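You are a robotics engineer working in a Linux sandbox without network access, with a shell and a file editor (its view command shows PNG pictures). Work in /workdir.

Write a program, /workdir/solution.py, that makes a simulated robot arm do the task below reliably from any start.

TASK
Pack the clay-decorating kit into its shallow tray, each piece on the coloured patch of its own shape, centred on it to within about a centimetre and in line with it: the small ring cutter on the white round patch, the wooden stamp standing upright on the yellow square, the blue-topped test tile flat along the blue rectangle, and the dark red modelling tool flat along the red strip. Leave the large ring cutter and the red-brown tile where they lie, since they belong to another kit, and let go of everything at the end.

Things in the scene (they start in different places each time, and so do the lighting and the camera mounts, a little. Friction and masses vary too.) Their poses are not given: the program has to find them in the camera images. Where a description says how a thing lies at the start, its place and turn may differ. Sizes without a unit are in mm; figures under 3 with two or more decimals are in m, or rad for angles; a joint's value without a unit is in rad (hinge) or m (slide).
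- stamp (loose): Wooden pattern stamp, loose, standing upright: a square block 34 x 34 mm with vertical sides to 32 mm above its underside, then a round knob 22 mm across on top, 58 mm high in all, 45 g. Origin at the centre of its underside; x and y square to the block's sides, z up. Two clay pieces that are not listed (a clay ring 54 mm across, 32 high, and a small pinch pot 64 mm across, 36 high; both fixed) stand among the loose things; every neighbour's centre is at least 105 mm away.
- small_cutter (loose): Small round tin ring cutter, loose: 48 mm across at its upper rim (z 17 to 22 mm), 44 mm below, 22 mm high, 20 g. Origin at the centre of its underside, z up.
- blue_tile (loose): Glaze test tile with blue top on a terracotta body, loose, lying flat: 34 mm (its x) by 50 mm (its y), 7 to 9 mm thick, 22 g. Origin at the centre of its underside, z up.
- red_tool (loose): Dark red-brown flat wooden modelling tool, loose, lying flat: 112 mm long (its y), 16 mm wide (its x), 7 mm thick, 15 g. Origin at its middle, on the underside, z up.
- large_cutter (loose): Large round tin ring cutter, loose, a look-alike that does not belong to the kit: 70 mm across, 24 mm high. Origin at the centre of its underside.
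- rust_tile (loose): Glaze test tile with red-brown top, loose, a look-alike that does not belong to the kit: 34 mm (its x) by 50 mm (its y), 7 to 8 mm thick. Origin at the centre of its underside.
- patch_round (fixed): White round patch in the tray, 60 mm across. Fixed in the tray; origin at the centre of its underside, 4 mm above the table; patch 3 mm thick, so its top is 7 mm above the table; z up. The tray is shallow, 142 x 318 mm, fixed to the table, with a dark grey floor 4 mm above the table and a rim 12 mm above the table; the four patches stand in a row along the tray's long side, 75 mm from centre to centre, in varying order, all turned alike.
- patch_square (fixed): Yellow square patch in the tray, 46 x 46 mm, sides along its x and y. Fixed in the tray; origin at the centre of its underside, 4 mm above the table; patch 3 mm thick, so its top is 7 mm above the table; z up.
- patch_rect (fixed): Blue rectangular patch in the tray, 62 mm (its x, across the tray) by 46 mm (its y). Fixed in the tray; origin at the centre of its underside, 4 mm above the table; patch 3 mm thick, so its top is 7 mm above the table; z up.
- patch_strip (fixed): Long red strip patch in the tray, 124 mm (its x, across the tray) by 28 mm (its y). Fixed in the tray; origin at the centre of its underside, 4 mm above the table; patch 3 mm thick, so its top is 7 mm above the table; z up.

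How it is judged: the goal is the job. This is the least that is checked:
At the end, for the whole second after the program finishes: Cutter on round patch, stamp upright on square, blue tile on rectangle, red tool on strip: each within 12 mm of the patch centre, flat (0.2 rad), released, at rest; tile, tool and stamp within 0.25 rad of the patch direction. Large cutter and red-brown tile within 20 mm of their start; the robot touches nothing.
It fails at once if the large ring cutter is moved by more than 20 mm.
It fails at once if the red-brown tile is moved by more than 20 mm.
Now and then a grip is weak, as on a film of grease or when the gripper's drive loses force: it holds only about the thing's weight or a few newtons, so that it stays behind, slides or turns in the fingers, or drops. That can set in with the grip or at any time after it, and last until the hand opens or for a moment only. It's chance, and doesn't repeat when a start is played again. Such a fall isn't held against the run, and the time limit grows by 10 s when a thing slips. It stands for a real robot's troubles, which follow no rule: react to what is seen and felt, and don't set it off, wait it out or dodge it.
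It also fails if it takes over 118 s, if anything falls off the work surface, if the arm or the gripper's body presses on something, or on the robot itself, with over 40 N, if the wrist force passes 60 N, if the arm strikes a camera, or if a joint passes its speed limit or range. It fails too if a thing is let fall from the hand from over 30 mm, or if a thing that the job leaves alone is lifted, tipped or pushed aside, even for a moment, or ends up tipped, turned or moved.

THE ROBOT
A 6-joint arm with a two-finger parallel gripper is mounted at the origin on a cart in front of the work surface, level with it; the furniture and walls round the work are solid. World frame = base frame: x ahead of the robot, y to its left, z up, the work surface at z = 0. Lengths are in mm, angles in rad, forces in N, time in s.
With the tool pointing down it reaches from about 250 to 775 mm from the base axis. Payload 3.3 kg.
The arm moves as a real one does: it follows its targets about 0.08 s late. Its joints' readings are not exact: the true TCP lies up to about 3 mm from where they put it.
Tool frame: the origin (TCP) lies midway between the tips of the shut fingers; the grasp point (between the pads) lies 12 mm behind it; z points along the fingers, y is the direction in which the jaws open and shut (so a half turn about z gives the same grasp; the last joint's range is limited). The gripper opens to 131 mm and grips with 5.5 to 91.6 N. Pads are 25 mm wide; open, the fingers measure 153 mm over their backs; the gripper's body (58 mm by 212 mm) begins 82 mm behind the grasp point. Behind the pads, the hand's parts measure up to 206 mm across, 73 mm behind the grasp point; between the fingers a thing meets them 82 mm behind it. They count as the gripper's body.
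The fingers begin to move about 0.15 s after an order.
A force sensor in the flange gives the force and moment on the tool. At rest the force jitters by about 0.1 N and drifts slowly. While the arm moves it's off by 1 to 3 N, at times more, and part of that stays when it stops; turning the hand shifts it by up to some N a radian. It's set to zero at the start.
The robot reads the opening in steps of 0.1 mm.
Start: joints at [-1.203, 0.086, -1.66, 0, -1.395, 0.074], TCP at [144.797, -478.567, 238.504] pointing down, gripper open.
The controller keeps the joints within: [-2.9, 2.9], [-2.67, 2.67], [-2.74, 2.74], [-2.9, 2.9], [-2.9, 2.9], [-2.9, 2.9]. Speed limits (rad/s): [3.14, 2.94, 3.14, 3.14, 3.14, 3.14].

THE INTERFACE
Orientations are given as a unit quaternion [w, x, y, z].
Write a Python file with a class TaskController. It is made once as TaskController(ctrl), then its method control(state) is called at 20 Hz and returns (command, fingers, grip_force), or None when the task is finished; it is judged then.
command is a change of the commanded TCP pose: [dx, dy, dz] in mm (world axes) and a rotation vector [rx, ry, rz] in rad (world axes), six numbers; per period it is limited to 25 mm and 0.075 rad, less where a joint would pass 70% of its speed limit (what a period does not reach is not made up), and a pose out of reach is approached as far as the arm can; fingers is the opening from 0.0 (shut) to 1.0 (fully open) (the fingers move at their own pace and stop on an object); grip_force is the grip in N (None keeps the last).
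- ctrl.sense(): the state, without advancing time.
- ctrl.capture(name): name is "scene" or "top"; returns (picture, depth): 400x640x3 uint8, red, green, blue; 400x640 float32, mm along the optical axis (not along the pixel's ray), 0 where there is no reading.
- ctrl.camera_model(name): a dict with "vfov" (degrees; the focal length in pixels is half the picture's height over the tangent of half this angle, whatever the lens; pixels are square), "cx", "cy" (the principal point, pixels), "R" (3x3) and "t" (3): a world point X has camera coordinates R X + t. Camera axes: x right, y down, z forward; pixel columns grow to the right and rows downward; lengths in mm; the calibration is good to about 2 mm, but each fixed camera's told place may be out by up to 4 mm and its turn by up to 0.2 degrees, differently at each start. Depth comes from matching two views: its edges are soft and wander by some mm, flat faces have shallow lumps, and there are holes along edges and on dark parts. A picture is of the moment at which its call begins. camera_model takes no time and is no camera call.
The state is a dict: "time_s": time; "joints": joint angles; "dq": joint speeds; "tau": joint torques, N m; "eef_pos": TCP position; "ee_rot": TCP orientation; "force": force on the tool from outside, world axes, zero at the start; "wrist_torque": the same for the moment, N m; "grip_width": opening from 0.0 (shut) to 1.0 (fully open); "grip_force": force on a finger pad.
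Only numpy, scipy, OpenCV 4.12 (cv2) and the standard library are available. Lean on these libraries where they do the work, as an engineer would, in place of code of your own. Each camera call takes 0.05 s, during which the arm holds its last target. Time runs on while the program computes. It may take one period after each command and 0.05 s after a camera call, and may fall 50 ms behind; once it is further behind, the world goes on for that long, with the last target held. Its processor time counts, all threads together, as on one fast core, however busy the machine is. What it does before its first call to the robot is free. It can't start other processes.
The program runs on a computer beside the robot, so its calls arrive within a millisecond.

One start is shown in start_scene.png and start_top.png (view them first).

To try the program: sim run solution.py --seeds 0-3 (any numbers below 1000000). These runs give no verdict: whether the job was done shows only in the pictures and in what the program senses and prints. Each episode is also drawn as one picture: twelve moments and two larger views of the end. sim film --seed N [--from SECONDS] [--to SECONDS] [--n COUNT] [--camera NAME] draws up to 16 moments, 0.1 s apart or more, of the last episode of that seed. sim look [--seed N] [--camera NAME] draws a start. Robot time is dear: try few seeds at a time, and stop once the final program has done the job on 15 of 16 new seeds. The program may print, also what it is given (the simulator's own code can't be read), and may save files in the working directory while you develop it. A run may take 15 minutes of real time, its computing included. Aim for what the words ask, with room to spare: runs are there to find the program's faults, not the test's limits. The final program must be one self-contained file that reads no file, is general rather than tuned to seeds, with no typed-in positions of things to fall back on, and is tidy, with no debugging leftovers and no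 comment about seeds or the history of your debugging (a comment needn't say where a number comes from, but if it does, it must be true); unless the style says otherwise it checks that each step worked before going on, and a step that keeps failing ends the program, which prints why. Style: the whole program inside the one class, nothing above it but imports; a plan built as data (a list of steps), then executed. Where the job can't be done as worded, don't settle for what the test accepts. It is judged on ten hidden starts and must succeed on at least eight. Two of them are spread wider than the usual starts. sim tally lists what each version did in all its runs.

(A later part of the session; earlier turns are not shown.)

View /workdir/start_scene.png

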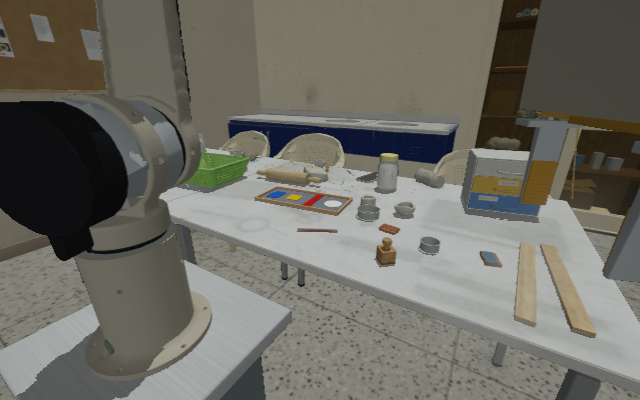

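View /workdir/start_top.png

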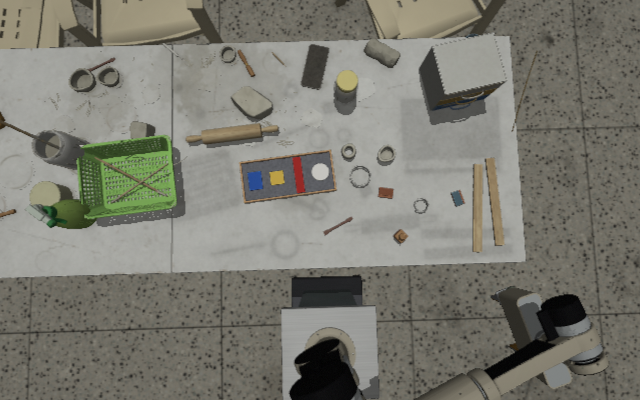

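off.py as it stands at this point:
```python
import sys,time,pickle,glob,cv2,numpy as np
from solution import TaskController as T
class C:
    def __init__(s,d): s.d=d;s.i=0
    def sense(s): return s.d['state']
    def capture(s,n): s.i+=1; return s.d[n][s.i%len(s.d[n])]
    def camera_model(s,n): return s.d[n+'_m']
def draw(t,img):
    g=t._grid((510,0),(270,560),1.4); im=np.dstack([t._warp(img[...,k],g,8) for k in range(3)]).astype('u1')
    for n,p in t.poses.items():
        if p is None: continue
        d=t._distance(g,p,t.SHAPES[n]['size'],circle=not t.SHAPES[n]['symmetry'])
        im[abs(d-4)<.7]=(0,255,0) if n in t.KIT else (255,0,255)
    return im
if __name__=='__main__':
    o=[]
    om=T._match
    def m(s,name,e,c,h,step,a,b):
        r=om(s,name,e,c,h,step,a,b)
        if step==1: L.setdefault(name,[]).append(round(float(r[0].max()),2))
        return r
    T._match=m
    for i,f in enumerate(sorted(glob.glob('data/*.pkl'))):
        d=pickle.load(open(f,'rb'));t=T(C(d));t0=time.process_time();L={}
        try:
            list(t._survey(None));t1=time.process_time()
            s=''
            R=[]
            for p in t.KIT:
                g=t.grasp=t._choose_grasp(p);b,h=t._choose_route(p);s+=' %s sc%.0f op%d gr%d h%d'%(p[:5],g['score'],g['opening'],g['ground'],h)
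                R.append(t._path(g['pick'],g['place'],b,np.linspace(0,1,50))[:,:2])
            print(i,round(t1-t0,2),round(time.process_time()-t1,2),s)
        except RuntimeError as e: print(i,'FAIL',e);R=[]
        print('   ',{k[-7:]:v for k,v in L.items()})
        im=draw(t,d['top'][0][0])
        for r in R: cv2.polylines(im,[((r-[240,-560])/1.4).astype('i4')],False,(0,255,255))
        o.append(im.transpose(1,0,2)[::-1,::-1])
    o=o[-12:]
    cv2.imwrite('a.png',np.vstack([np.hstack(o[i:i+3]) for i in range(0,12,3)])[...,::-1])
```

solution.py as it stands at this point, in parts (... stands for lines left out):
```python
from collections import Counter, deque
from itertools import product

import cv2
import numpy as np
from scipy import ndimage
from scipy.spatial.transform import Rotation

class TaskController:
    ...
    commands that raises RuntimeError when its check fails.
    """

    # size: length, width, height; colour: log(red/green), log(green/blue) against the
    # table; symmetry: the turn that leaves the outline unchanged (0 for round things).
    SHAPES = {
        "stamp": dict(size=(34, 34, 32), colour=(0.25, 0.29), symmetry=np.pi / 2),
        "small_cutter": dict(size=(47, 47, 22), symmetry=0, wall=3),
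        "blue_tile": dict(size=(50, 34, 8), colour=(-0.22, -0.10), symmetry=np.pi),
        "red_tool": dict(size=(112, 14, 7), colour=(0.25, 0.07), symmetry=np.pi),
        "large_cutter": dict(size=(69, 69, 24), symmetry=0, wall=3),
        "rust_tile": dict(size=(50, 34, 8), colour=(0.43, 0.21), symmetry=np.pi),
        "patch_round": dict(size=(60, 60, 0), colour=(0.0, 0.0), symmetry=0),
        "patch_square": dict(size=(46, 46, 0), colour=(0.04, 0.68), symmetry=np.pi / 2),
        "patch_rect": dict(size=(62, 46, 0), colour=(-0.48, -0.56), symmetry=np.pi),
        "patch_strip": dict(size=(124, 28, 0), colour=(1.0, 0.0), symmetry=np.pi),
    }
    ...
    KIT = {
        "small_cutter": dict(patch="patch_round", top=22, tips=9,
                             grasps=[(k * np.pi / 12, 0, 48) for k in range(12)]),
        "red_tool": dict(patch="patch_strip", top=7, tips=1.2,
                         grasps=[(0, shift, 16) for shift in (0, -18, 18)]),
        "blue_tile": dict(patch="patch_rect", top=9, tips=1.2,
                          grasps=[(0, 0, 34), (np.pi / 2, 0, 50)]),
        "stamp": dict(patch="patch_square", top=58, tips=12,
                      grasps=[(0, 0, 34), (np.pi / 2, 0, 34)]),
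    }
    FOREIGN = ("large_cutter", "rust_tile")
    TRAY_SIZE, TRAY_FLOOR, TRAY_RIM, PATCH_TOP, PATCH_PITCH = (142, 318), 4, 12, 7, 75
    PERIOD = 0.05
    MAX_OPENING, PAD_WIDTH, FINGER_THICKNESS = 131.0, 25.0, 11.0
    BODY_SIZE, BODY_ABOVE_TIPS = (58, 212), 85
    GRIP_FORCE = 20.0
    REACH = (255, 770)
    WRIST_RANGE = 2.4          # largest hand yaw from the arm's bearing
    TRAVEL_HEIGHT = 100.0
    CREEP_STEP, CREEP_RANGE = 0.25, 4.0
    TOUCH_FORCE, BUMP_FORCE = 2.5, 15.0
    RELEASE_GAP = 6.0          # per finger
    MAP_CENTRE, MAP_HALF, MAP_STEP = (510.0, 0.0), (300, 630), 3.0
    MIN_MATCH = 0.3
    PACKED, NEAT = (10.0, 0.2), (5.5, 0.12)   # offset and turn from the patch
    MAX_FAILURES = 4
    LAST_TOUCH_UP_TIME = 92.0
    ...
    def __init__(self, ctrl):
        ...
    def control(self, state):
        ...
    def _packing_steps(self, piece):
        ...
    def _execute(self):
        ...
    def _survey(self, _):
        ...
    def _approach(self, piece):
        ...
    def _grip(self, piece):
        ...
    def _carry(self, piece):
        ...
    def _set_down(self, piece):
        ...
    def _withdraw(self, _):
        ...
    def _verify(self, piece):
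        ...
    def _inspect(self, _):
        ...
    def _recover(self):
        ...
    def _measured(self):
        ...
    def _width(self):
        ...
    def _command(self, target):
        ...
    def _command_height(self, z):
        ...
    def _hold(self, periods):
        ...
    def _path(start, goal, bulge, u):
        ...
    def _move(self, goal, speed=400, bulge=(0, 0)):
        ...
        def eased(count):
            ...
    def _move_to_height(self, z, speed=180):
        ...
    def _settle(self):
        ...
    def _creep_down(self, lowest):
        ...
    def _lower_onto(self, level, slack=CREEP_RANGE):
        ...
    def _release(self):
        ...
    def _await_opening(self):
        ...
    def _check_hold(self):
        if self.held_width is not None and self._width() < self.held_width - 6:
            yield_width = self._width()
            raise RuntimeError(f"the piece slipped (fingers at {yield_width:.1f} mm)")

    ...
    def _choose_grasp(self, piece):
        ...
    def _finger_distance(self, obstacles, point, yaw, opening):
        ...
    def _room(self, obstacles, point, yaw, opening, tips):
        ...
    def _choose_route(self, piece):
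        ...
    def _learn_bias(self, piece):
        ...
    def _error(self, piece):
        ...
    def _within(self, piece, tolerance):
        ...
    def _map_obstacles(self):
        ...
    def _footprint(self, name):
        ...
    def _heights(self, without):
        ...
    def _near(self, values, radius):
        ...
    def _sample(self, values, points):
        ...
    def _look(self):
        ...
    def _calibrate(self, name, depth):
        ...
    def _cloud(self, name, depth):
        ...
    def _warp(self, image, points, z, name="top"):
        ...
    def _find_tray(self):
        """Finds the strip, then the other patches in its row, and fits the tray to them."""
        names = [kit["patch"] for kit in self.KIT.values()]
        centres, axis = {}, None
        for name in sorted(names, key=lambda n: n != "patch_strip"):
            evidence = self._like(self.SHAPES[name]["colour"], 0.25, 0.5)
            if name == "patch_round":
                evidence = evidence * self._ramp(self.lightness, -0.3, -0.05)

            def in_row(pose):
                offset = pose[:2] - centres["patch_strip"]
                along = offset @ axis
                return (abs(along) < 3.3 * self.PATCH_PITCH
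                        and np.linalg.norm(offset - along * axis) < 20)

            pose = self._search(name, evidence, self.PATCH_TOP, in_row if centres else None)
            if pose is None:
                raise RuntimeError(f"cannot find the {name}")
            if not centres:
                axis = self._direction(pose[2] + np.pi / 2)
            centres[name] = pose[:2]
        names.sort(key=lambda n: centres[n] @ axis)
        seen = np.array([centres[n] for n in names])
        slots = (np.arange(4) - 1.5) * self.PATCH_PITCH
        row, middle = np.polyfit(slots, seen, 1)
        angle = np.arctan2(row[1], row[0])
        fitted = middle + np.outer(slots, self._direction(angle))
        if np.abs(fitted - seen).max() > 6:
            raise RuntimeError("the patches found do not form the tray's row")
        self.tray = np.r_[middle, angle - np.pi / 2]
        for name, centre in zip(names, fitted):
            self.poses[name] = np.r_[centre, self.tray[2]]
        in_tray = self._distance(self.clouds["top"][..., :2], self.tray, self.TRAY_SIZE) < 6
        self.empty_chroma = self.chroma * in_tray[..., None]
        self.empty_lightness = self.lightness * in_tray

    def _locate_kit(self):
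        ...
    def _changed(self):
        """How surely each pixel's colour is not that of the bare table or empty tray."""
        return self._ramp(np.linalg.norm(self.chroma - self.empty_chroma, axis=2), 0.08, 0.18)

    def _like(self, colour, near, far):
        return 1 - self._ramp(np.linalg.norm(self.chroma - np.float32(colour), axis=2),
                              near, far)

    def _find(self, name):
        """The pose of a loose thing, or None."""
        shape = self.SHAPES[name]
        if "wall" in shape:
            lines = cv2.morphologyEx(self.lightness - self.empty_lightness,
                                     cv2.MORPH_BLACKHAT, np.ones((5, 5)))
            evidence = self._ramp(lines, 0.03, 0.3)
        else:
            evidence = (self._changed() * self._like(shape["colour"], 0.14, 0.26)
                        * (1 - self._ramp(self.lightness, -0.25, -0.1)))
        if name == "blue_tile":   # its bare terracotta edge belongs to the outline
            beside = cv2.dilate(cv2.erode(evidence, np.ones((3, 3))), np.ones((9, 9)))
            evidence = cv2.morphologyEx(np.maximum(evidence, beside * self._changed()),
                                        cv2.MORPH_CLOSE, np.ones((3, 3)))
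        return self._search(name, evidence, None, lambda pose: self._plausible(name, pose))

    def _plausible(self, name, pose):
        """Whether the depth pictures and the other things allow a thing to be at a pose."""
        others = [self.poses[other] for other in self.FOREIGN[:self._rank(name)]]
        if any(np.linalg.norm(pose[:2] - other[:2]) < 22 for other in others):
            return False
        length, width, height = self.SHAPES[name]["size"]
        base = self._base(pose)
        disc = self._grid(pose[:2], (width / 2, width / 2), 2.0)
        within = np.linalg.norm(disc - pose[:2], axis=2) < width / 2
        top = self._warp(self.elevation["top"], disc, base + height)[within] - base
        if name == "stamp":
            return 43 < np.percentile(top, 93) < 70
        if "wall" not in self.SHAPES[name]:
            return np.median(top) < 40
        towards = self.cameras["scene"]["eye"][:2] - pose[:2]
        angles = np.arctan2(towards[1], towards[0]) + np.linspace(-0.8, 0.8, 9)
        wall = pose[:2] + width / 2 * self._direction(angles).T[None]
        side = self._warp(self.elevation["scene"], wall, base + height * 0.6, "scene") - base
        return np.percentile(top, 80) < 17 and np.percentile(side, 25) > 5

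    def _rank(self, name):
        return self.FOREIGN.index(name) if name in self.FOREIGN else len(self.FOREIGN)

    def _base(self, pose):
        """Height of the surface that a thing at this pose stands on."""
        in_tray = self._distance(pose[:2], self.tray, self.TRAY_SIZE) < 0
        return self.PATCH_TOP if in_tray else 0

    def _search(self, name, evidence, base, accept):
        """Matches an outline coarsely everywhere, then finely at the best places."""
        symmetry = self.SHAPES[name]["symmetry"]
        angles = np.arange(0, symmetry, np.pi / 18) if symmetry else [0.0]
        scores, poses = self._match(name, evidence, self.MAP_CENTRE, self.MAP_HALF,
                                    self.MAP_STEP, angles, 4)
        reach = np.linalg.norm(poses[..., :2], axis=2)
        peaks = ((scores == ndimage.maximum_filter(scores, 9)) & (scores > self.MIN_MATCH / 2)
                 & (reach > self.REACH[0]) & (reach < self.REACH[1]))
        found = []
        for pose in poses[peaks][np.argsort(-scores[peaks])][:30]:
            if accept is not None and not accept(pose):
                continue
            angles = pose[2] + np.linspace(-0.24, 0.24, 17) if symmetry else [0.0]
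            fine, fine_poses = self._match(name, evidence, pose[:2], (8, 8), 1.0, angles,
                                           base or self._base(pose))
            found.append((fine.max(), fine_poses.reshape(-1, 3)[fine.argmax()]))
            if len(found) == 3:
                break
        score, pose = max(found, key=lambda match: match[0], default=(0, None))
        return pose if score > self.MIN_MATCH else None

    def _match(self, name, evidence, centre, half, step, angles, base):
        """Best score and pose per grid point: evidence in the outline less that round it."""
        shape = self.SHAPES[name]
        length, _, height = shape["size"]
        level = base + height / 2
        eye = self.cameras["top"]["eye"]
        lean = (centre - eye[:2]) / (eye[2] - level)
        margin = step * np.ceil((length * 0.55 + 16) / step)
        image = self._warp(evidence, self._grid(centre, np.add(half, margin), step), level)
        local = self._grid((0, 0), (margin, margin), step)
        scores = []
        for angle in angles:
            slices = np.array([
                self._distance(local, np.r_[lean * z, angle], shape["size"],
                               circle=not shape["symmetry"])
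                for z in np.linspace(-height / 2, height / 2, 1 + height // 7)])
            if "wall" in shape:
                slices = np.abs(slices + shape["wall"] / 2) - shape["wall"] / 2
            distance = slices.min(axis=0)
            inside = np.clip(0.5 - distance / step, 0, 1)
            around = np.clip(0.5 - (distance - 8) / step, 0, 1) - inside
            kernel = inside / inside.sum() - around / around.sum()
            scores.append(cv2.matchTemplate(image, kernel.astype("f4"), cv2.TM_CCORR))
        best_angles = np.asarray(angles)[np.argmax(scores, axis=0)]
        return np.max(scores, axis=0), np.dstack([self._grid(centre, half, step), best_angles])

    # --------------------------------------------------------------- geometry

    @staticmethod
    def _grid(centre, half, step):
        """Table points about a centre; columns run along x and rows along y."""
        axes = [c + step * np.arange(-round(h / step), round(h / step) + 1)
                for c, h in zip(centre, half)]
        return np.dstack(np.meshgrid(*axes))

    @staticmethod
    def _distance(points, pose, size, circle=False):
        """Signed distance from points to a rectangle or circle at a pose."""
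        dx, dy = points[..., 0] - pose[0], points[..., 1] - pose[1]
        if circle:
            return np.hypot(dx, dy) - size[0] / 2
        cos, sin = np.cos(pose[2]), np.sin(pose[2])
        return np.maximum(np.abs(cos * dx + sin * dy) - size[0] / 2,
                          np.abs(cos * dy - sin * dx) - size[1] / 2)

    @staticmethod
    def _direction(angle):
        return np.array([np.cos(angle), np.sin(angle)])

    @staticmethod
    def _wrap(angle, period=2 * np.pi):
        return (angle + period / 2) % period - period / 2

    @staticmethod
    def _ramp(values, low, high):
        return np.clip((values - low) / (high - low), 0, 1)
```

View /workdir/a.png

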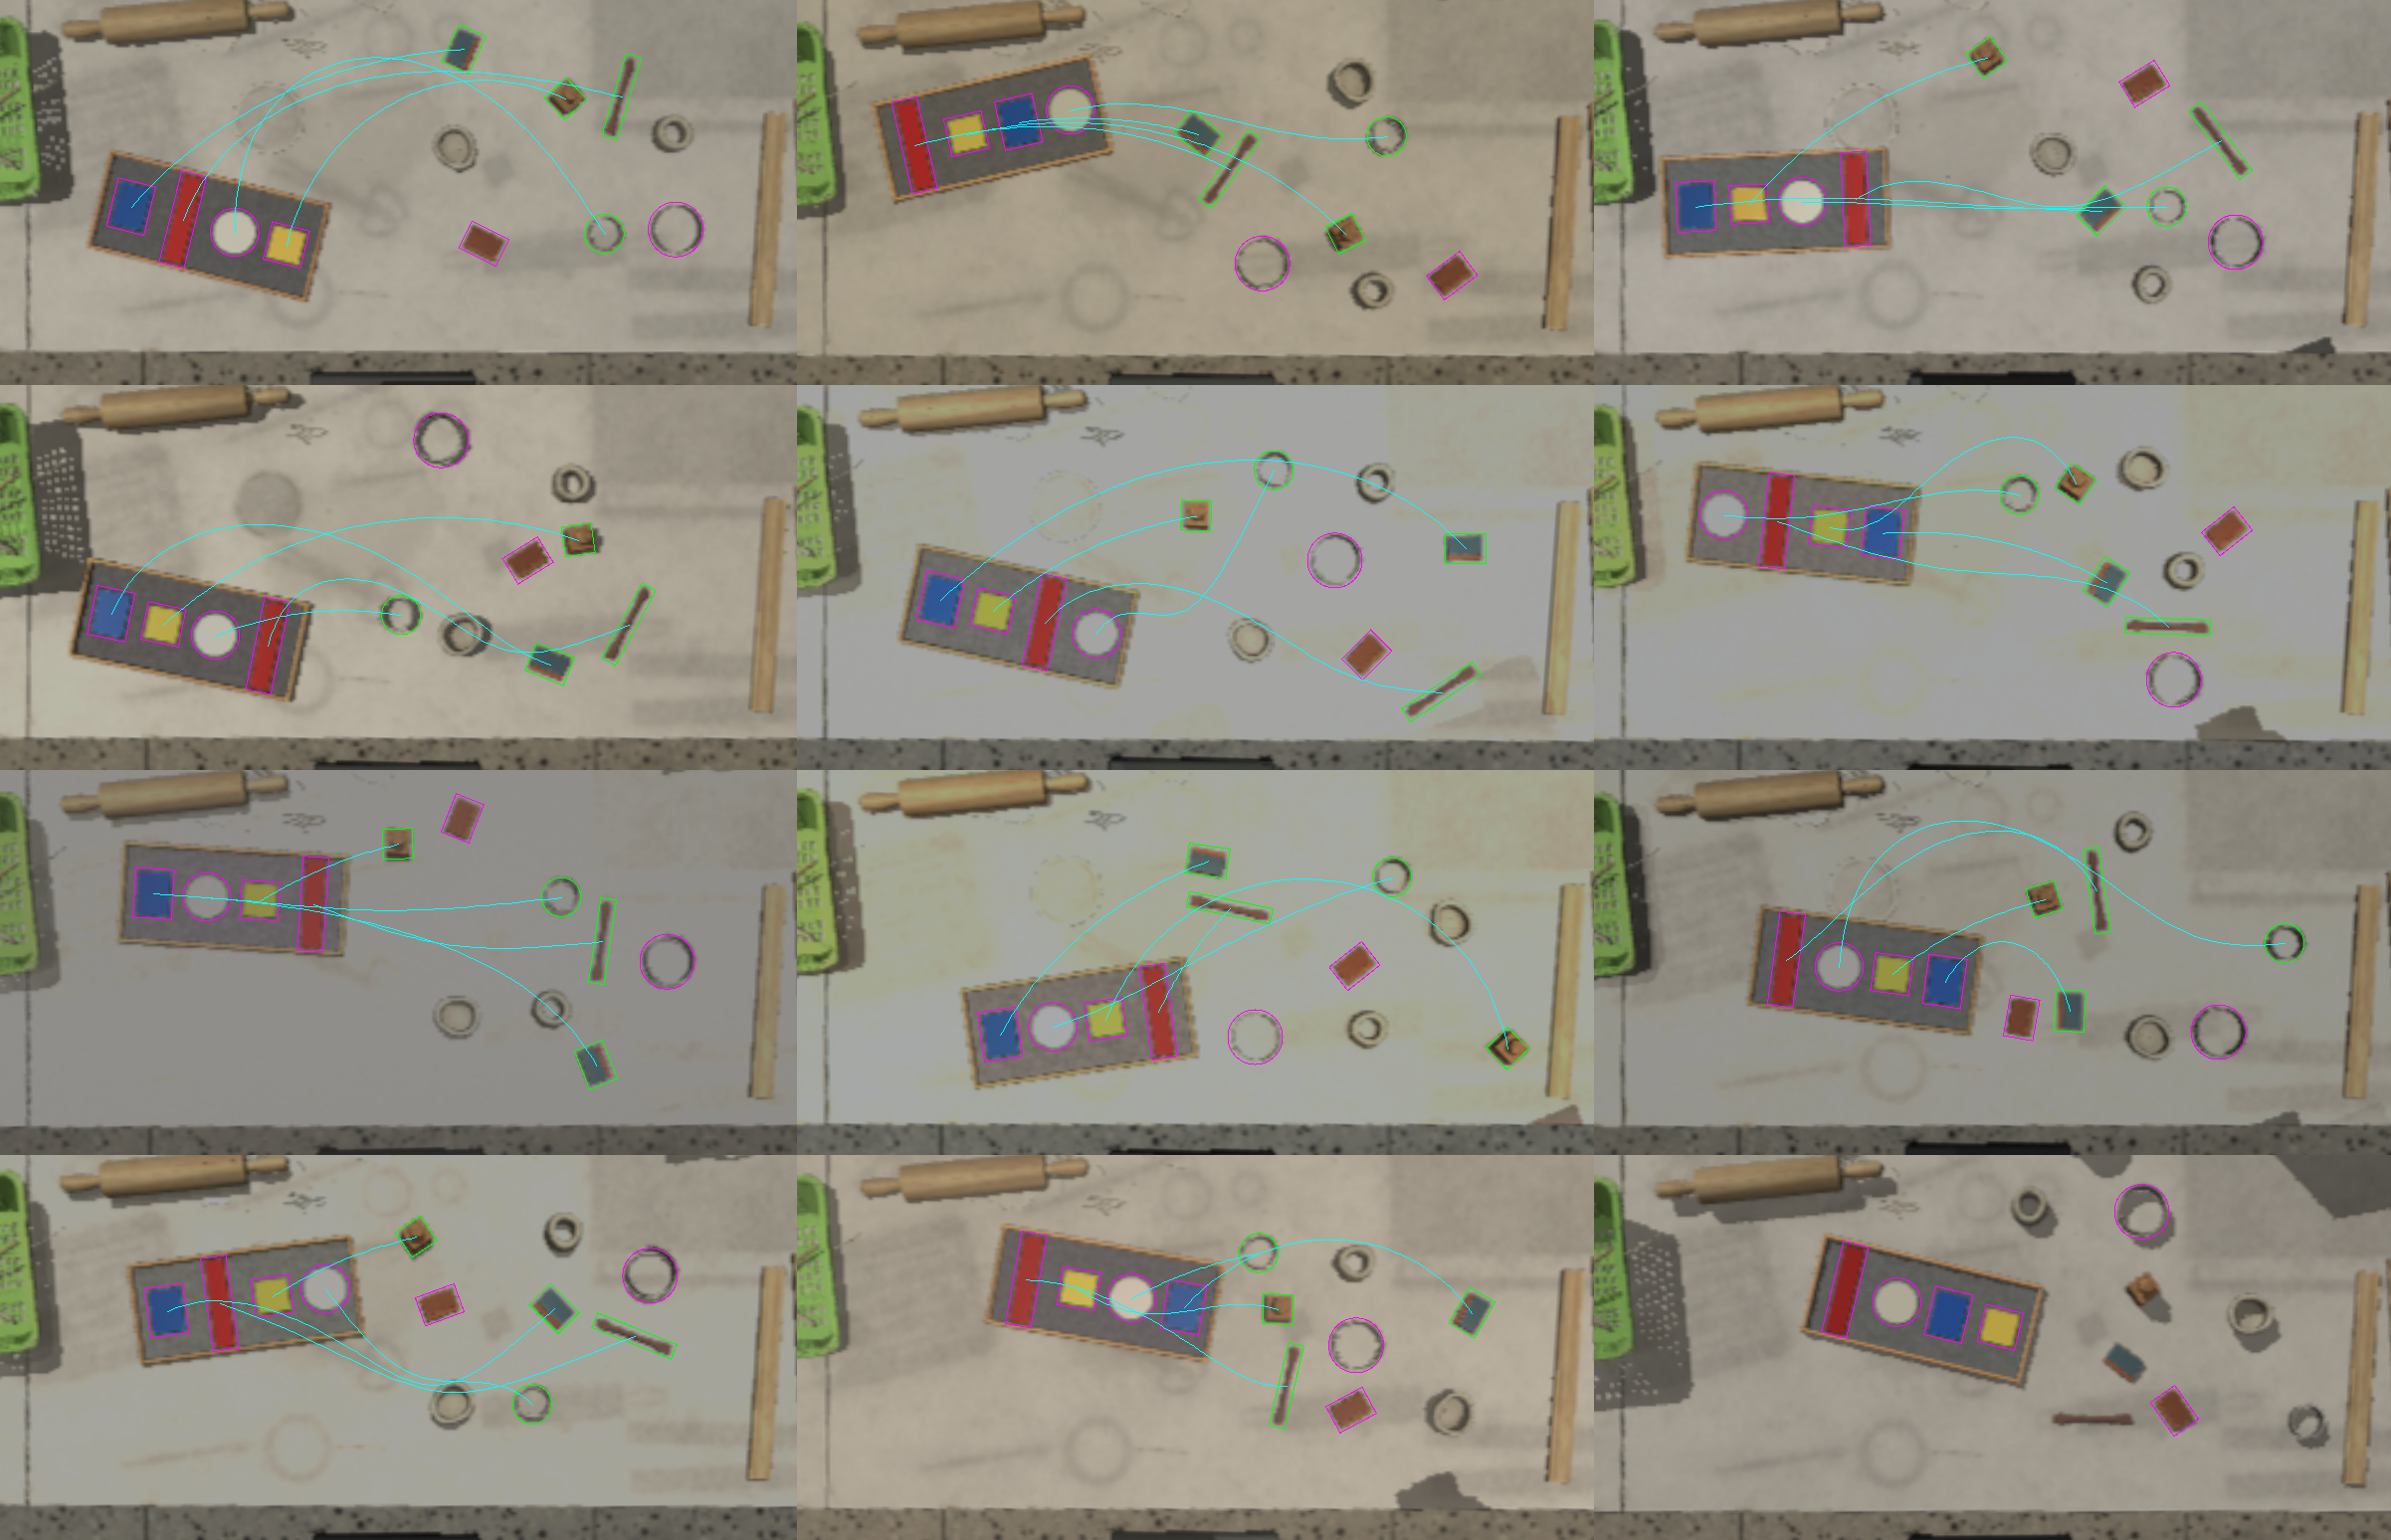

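```bash
cd /workdir; cat > v5.py <<'E'
from off import *
o=[]
for i,f in enumerate(sorted(glob.glob('data/*.pkl'))):
    d=pickle.load(open(f,'rb'));t=T(C(d))
    try:list(t._survey(None))
    except RuntimeError:pass
    p=t.poses['small_cutter']; p=np.array([398,-445,0]) if p is None else p
    g=t._grid(p[:2],(50,50),.4)
    im=np.dstack([t._warp(d['top'][0][0][...,k],g,22) for k in range(3)]).astype('u1')
    cm=lambda z:cv2.applyColorMap(np.clip((z+3)*8,0,255).astype('u1'),cv2.COLORMAP_TURBO)[...,::-1]
    o.append(np.hstack([np.clip(im*1.4,0,255).astype('u1'),cm(t._warp(t.elevation['top'],g,11)),cm(t._warp(t.elevation['scene'],g,14,'scene'))]))
cv2.imwrite('a.png',np.vstack([np.hstack(o[i:i+3]) for i in range(0,12,3)])[...,::-1])
E
python3 v5.py
```

View /workdir/a.png

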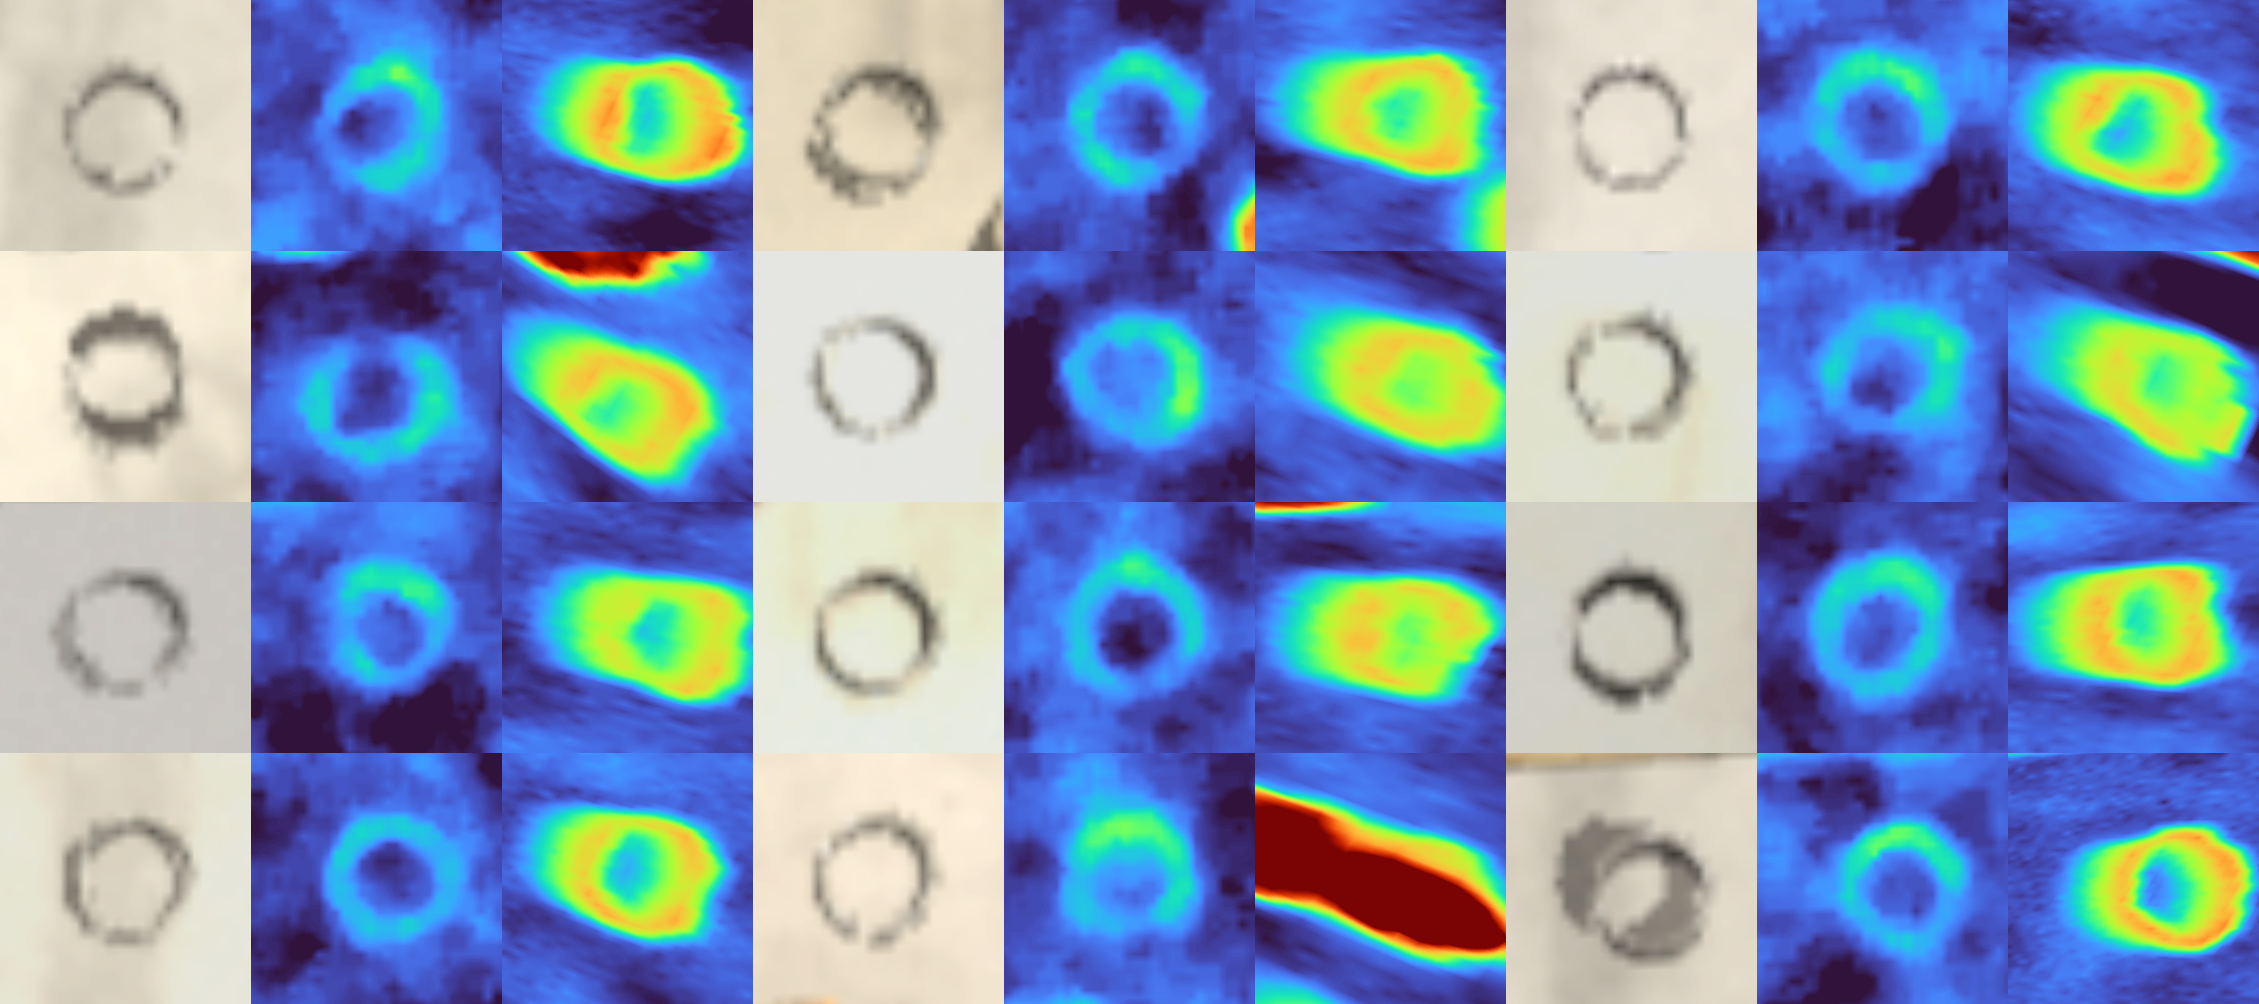

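```bash
cd /workdir; cat > ed.py <<'E'
s=open('solution.py').read()
a=s.index('    def _find(self, name):'); b=s.index('    # --------------------------------------------------------------- geometry')
s=s[:a]+'''    def _find(self, name):
        """The pose of a loose thing, or None."""
        shape = self.SHAPES[name]
        rise = self.elevation["top"] - self.in_tray * self.TRAY_FLOOR
        if "colour" in shape:
            on_table = cv2.erode((rise > -15).astype("u1"), np.ones((3, 3)))
            evidence = (self._changed() * self._like(shape["colour"], 0.14, 0.26) * on_table
                        * (1 - self._ramp(self.lightness, -0.3, -0.15)))
        else:   # a tin ring's thin wall reads as a low ridge in depth
            tall = cv2.dilate((rise > 21).astype("u1"), np.ones((7, 7)))
            evidence = np.clip(rise, -3, 12) * (1 - tall) / 8
        if name == "blue_tile":   # its bare terracotta edge belongs to the outline
            beside = cv2.dilate(cv2.erode(evidence, np.ones((3, 3))), np.ones((9, 9)))
            evidence = cv2.morphologyEx(np.maximum(evidence, beside * self._changed()),
                                        cv2.MORPH_CLOSE, np.ones((3, 3)))
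        return self._search(name, evidence, lambda pose: self._plausible(name, pose))

    def _plausible(self, name, pose):
        """Whether the depth pictures and the other kit allow a thing to be at a pose."""
        if name in self.KIT and any(np.linalg.norm(pose[:2] - self.poses[other][:2]) < 22
                                    for other in self.FOREIGN):
            return False
        _, width, height = self.SHAPES[name]["size"]
        base = self._base(pose)
        disc = self._grid(pose[:2], (width / 2, width / 2), 2.0)
        within = np.linalg.norm(disc - pose[:2], axis=2) < width / 2
        top = self._warp(self.elevation["top"], disc, base + height)[within] - base
        if name == "stamp":
            return 43 < np.percentile(top, 93) < 70
        if "colour" in self.SHAPES[name]:
            return np.median(top) < 40
        towards = self.cameras["scene"]["eye"][:2] - pose[:2]
        angles = np.arctan2(towards[1], towards[0]) + np.linspace(-0.8, 0.8, 9)
        wall = pose[:2] + width / 2 * self._direction(angles).T[None]
        side = self._warp(self.elevation["scene"], wall, base + height * 0.7, "scene") - base
        return np.percentile(top, 80) < 17 and np.percentile(side, 25) > 5

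    def _base(self, pose):
        """Height of the surface that a thing at this pose stands on."""
        on_table = self.tray is not None and self._distance(pose, self.tray, self.TRAY_SIZE) > 0
        return 0 if on_table else self.PATCH_TOP

    def _search(self, name, evidence, accept):
        """Matches an outline coarsely everywhere, then finely at the best places."""
        symmetry = self.SHAPES[name]["symmetry"]
        angles = np.arange(0, symmetry, np.pi / 18) if symmetry else [0.0]
        scores, poses = self._match(name, evidence, self.MAP_CENTRE, self.MAP_HALF,
                                    self.MAP_STEP, angles, self.TRAY_FLOOR)
        reach = np.linalg.norm(poses[..., :2], axis=2)
        peaks = ((scores == ndimage.maximum_filter(scores, 9)) & (scores > self.MIN_MATCH / 2)
                 & (reach > self.REACH[0]) & (reach < self.REACH[1]))
        ranked = poses[peaks][np.argsort(-scores[peaks])][:40]
        found = []
        for pose in islice(filter(accept, ranked), 3):
            angles = pose[2] + np.linspace(-0.24, 0.24, 17) if symmetry else [0.0]
            fine, fine_poses = self._match(name, evidence, pose[:2], (8, 8), 1.0, angles,
                                           self._base(pose))
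            score, pose = fine.max(), fine_poses.reshape(-1, 3)[fine.argmax()]
            if "colour" not in self.SHAPES[name]:
                likeness, pose = self._match_ring_shading(name, pose)
                score = np.sqrt(max(score, 0)) * likeness
            found.append((score, pose))
        score, pose = max(found, key=lambda match: match[0], default=(0, None))
        return pose if score > self.MIN_MATCH else None

    def _match(self, name, evidence, centre, half, step, angles, base):
        """Best score and pose per grid point: evidence in the outline less that round it."""
        shape = self.SHAPES[name]
        length, _, height = shape["size"]
        level = base + height / 2
        lean = self._lean(centre, level)
        margin = step * np.ceil((length * 0.55 + 16) / step)
        image = self._warp(evidence, self._grid(centre, np.add(half, margin), step), level)
        local = self._grid((0, 0), (margin, margin), step)
        scores = []
        for angle in angles:
            slices = np.array([
                self._distance(local, np.r_[lean * z, angle], shape["size"],
                               circle=not shape["symmetry"])
                for z in np.linspace(-height / 2, height / 2, 1 + height // 7)])
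            if "colour" not in shape:
                slices = np.abs(slices + 2) - 5
            distance = slices.min(axis=0)
            inside = np.clip(0.5 - distance / step, 0, 1)
            around = np.clip(0.5 - (distance - 8) / step, 0, 1) - inside
            kernel = inside / inside.sum() - around / around.sum()
            scores.append(cv2.matchTemplate(image, kernel.astype("f4"), cv2.TM_CCORR))
        best_angles = np.asarray(angles)[np.argmax(scores, axis=0)]
        return np.max(scores, axis=0), np.dstack([self._grid(centre, half, step), best_angles])

    def _match_ring_shading(self, name, pose):
        """Refines a ring's place from its dark wall and its shadow, cast any way."""
        diameter, _, height = self.SHAPES[name]["size"]
        base = self._base(pose)
        margin, play = diameter // 2 + 10, 6
        local = self._grid((0, 0), (margin, margin), 1.0)
        darkness = self._warp(np.clip(self.empty_lightness - self.lightness, -0.2, 0.6),
                              self._grid(pose[:2], (margin + play,) * 2, 1.0), base)

        def swept(shift):
            distances = np.array([np.linalg.norm(local - share * shift, axis=2)
                                  for share in np.linspace(0, 1, 4)]) - (diameter / 2 - 2)
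            outside = np.maximum(distances.min(axis=0), -distances.max(axis=0))
            return np.clip(0.8 - outside / 3, 0, 1).astype("f4")

        wall = swept(self._lean(pose[:2], base + height) * height)
        shadows = [np.zeros(2)] + [length * self._direction(angle) for length in (6, 13, 22)
                                   for angle in np.arange(12) * np.pi / 6]
        scores = np.max([cv2.matchTemplate(darkness, np.maximum(wall, swept(shadow)),
                                           cv2.TM_CCOEFF_NORMED) for shadow in shadows], axis=0)
        _, score, _, cell = cv2.minMaxLoc(scores)
        return score, np.r_[pose[:2] + cell - play, 0.0]

    def _lean(self, point, z):
        """How far a point seems to shift over the table per unit of height."""
        eye = self.cameras["top"]["eye"]
        return (point - eye[:2]) / (eye[2] - z)

'''+s[b:]
s=s.replace("import product","import islice, product").replace(", wall=3","")
s=s.replace("size=(47, 47, 22)","size=(48, 48, 22)").replace("size=(69, 69, 24)","size=(70, 70, 24)").replace("(112, 14, 7)","(112, 12, 7)")
s=s.replace("evidence, self.PATCH_TOP, in_row if centres else None)","evidence, in_row)")
s=s.replace('''            def in_row(pose):
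                offset''','''            def in_row(pose):
                if not centres:
                    return True
                offset''')
s=s.replace('''        in_tray = self._distance(self.clouds["top"][..., :2], self.tray, self.TRAY_SIZE) < 6
        self.empty_chroma = self.chroma * in_tray[..., None]
        self.empty_lightness = self.lightness * in_tray
''','''        self.in_tray = self._distance(self.clouds["top"], self.tray, self.TRAY_SIZE) < 6
        self.empty_chroma = self.chroma * self.in_tray[..., None]
        self.empty_lightness = self.lightness * self.in_tray
''')
s=s.replace('''            yield_width = self._width()
            raise RuntimeError(f"the piece slipped (fingers at {yield_width:.1f} mm)")''','''            raise RuntimeError(f"the piece slipped (fingers at {self._width():.1f} mm)")''')
open('solution.py','w').write(s)
s=open('off.py').read()
s=s.replace("    T._match=m\n","""    T._match=m
    orr=T._match_ring_shading
    def rr(s,n,p):
        r=orr(s,n,p);L[n][-1]=(L[n][-1],round(r[0],2),*(r[1]-p)[:2].astype(int).tolist());return r
    T._match_ring_shading=rr
""").replace("k[-7:]:v for k,v in L.items()","k[:7]:v for k,v in L.items() if 'patch' not in k and 'tile' not in k")
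open('off.py','w').write(s)
E
python3 ed.py; OMP_NUM_THREADS=1 python3 off.py
```

```text
0 1.04 0.18  small sc19 op74 gr0 h12 red_t sc19 op42 gr0 h58 blue_ sc19 op60 gr0 h12 stamp sc18 op60 gr0 h12
    {'large_c': [(0.57, 0.91, 0, 1)], 'small_c': [(0.42, 0.82, -2, 1), (0.27, 0.52, 0, 4), (0.23, 0.47, 0, 6)], 'red_too': [0.52, 0.27, 0.29], 'stamp': [0.84]}
1 0.92 0.17  small sc19 op74 gr0 h12 red_t sc14 op34 gr0 h12 blue_ sc18 op60 gr0 h12 stamp sc19 op60 gr0 h12
    {'large_c': [(0.44, 0.82, -1, 2)], 'small_c': [(0.53, 0.87, -5, 6), (0.17, 0.34, 1, 6), (0.21, 0.37, -6, 6)], 'red_too': [0.56, 0.28, 0.33], 'stamp': [0.82]}
2 0.96 0.17  small sc19 op74 gr0 h12 red_t sc18 op42 gr0 h31 blue_ sc18 op60 gr0 h12 stamp sc18 op60 gr0 h12
    {'large_c': [(0.55, 0.86, -1, 1)], 'small_c': [(0.5, 0.86, 1, 2), (0.2, 0.69, 0, 6), (0.2, 0.41, -6, -6)], 'red_too': [0.54, 0.28, 0.23], 'stamp': [0.81]}
3 1.05 0.17  small sc19 op74 gr0 h12 red_t sc18 op42 gr0 h30 blue_ sc17 op60 gr0 h30 stamp sc18 op60 gr0 h12
    {'large_c': [(0.56, 0.91, -5, -3), (0.16, 0.47, -1, 0)], 'small_c': [(0.39, 0.9, 1, -2), (0.21, 0.3, 6, -6), (0.18, 0.55, 6, 0)], 'red_too': [0.56, 0.26, 0.24], 'stamp': [0.83]}
4 0.9 0.18  small sc19 op74 gr0 h12 red_t sc18 op42 gr0 h33 blue_ sc17 op60 gr0 h31 stamp sc19 op60 gr0 h12
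    {'large_c': [(0.5, 0.84, -5, 2)], 'small_c': [(0.53, 0.86, -3, -1), (0.21, 0.37, 5, 6), (0.2, 0.33, 6, 6)], 'red_too': [0.63], 'stamp': [0.84]}
5 0.92 0.17  small sc19 op74 gr0 h12 red_t sc15 op38 gr0 h32 blue_ sc18 op60 gr0 h12 stamp sc18 op60 gr0 h12
    {'large_c': [(0.55, 0.85, -1, -3)], 'small_c': [(0.38, 0.83, -4, 3), (0.18, 0.48, -6, 6)], 'red_too': [0.68, 0.18, 0.17], 'stamp': [0.85, 0.29]}
6 0.99 0.17  small sc19 op74 gr0 h12 red_t sc19 op42 gr0 h24 blue_ sc18 op60 gr0 h32 stamp sc19 op60 gr0 h12
    {'large_c': [(0.59, 0.87, -2, 1)], 'small_c': [(0.44, 0.84, -1, -1), (0.37, 0.73, -4, 6), (0.24, 0.49, -6, 6)], 'red_too': [0.51, 0.23, 0.2], 'stamp': [0.77, 0.21]}
7 0.91 0.17  small sc19 op74 gr0 h12 red_t sc15 op38 gr0 h12 blue_ sc15 op76 gr0 h12 stamp sc18 op60 gr0 h32
    {'large_c': [(0.46, 0.82, -1, -3)], 'small_c': [(0.43, 0.89, -2, 0), (0.24, 0.53, -6, -5)], 'red_too': [0.68, 0.22, 0.2], 'stamp': [0.84]}
8 0.93 0.17  small sc19 op74 gr0 h12 red_t sc18 op42 gr0 h58 blue_ sc17 op76 gr0 h12 stamp sc19 op60 gr0 h12
    {'large_c': [(0.62, 0.88, -2, 2)], 'small_c': [(0.55, 0.91, 1, 0), (0.22, 0.56, 6, -6), (0.17, 0.47, -6, 6)], 'red_too': [0.55, 0.26, 0.27], 'stamp': [0.84]}
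9 0.94 0.17  small sc19 op74 gr0 h29 red_t sc17 op42 gr0 h32 blue_ sc17 op60 gr0 h30 stamp sc18 op60 gr0 h12
    {'large_c': [(0.65, 0.87, -4, 2)], 'small_c': [(0.44, 0.83, -4, -1), (0.15, 0.37, 6, 5), (0.15, 0.47, 2, -6)], 'red_too': [0.6, 0.33, 0.26], 'stamp': [0.83]}
10 0.92 0.17  small sc19 op74 gr0 h12 red_t sc19 op42 gr0 h12 blue_ sc18 op60 gr0 h33 stamp sc19 op60 gr0 h12
    {'large_c': [(0.46, 0.86, 1, 1)], 'small_c': [(0.47, 0.84, -1, -1)], 'red_too': [0.47, 0.33, 0.32], 'stamp': [0.82, 0.16]}
11 1.14 0.23  small sc19 op74 gr0 h12 red_t sc18 op42 gr0 h12 blue_ sc17 op60 gr0 h12 stamp sc18 op60 gr0 h12
    {'large_c': [(0.61, 0.91, 0, -1)], 'small_c': [(0.53, 0.89, 0, 1), (0.23, 0.41, -2, 6), (0.22, 0.54, 1, 5)], 'red_too': [0.64, 0.23, 0.24], 'stamp': [0.81]}
```

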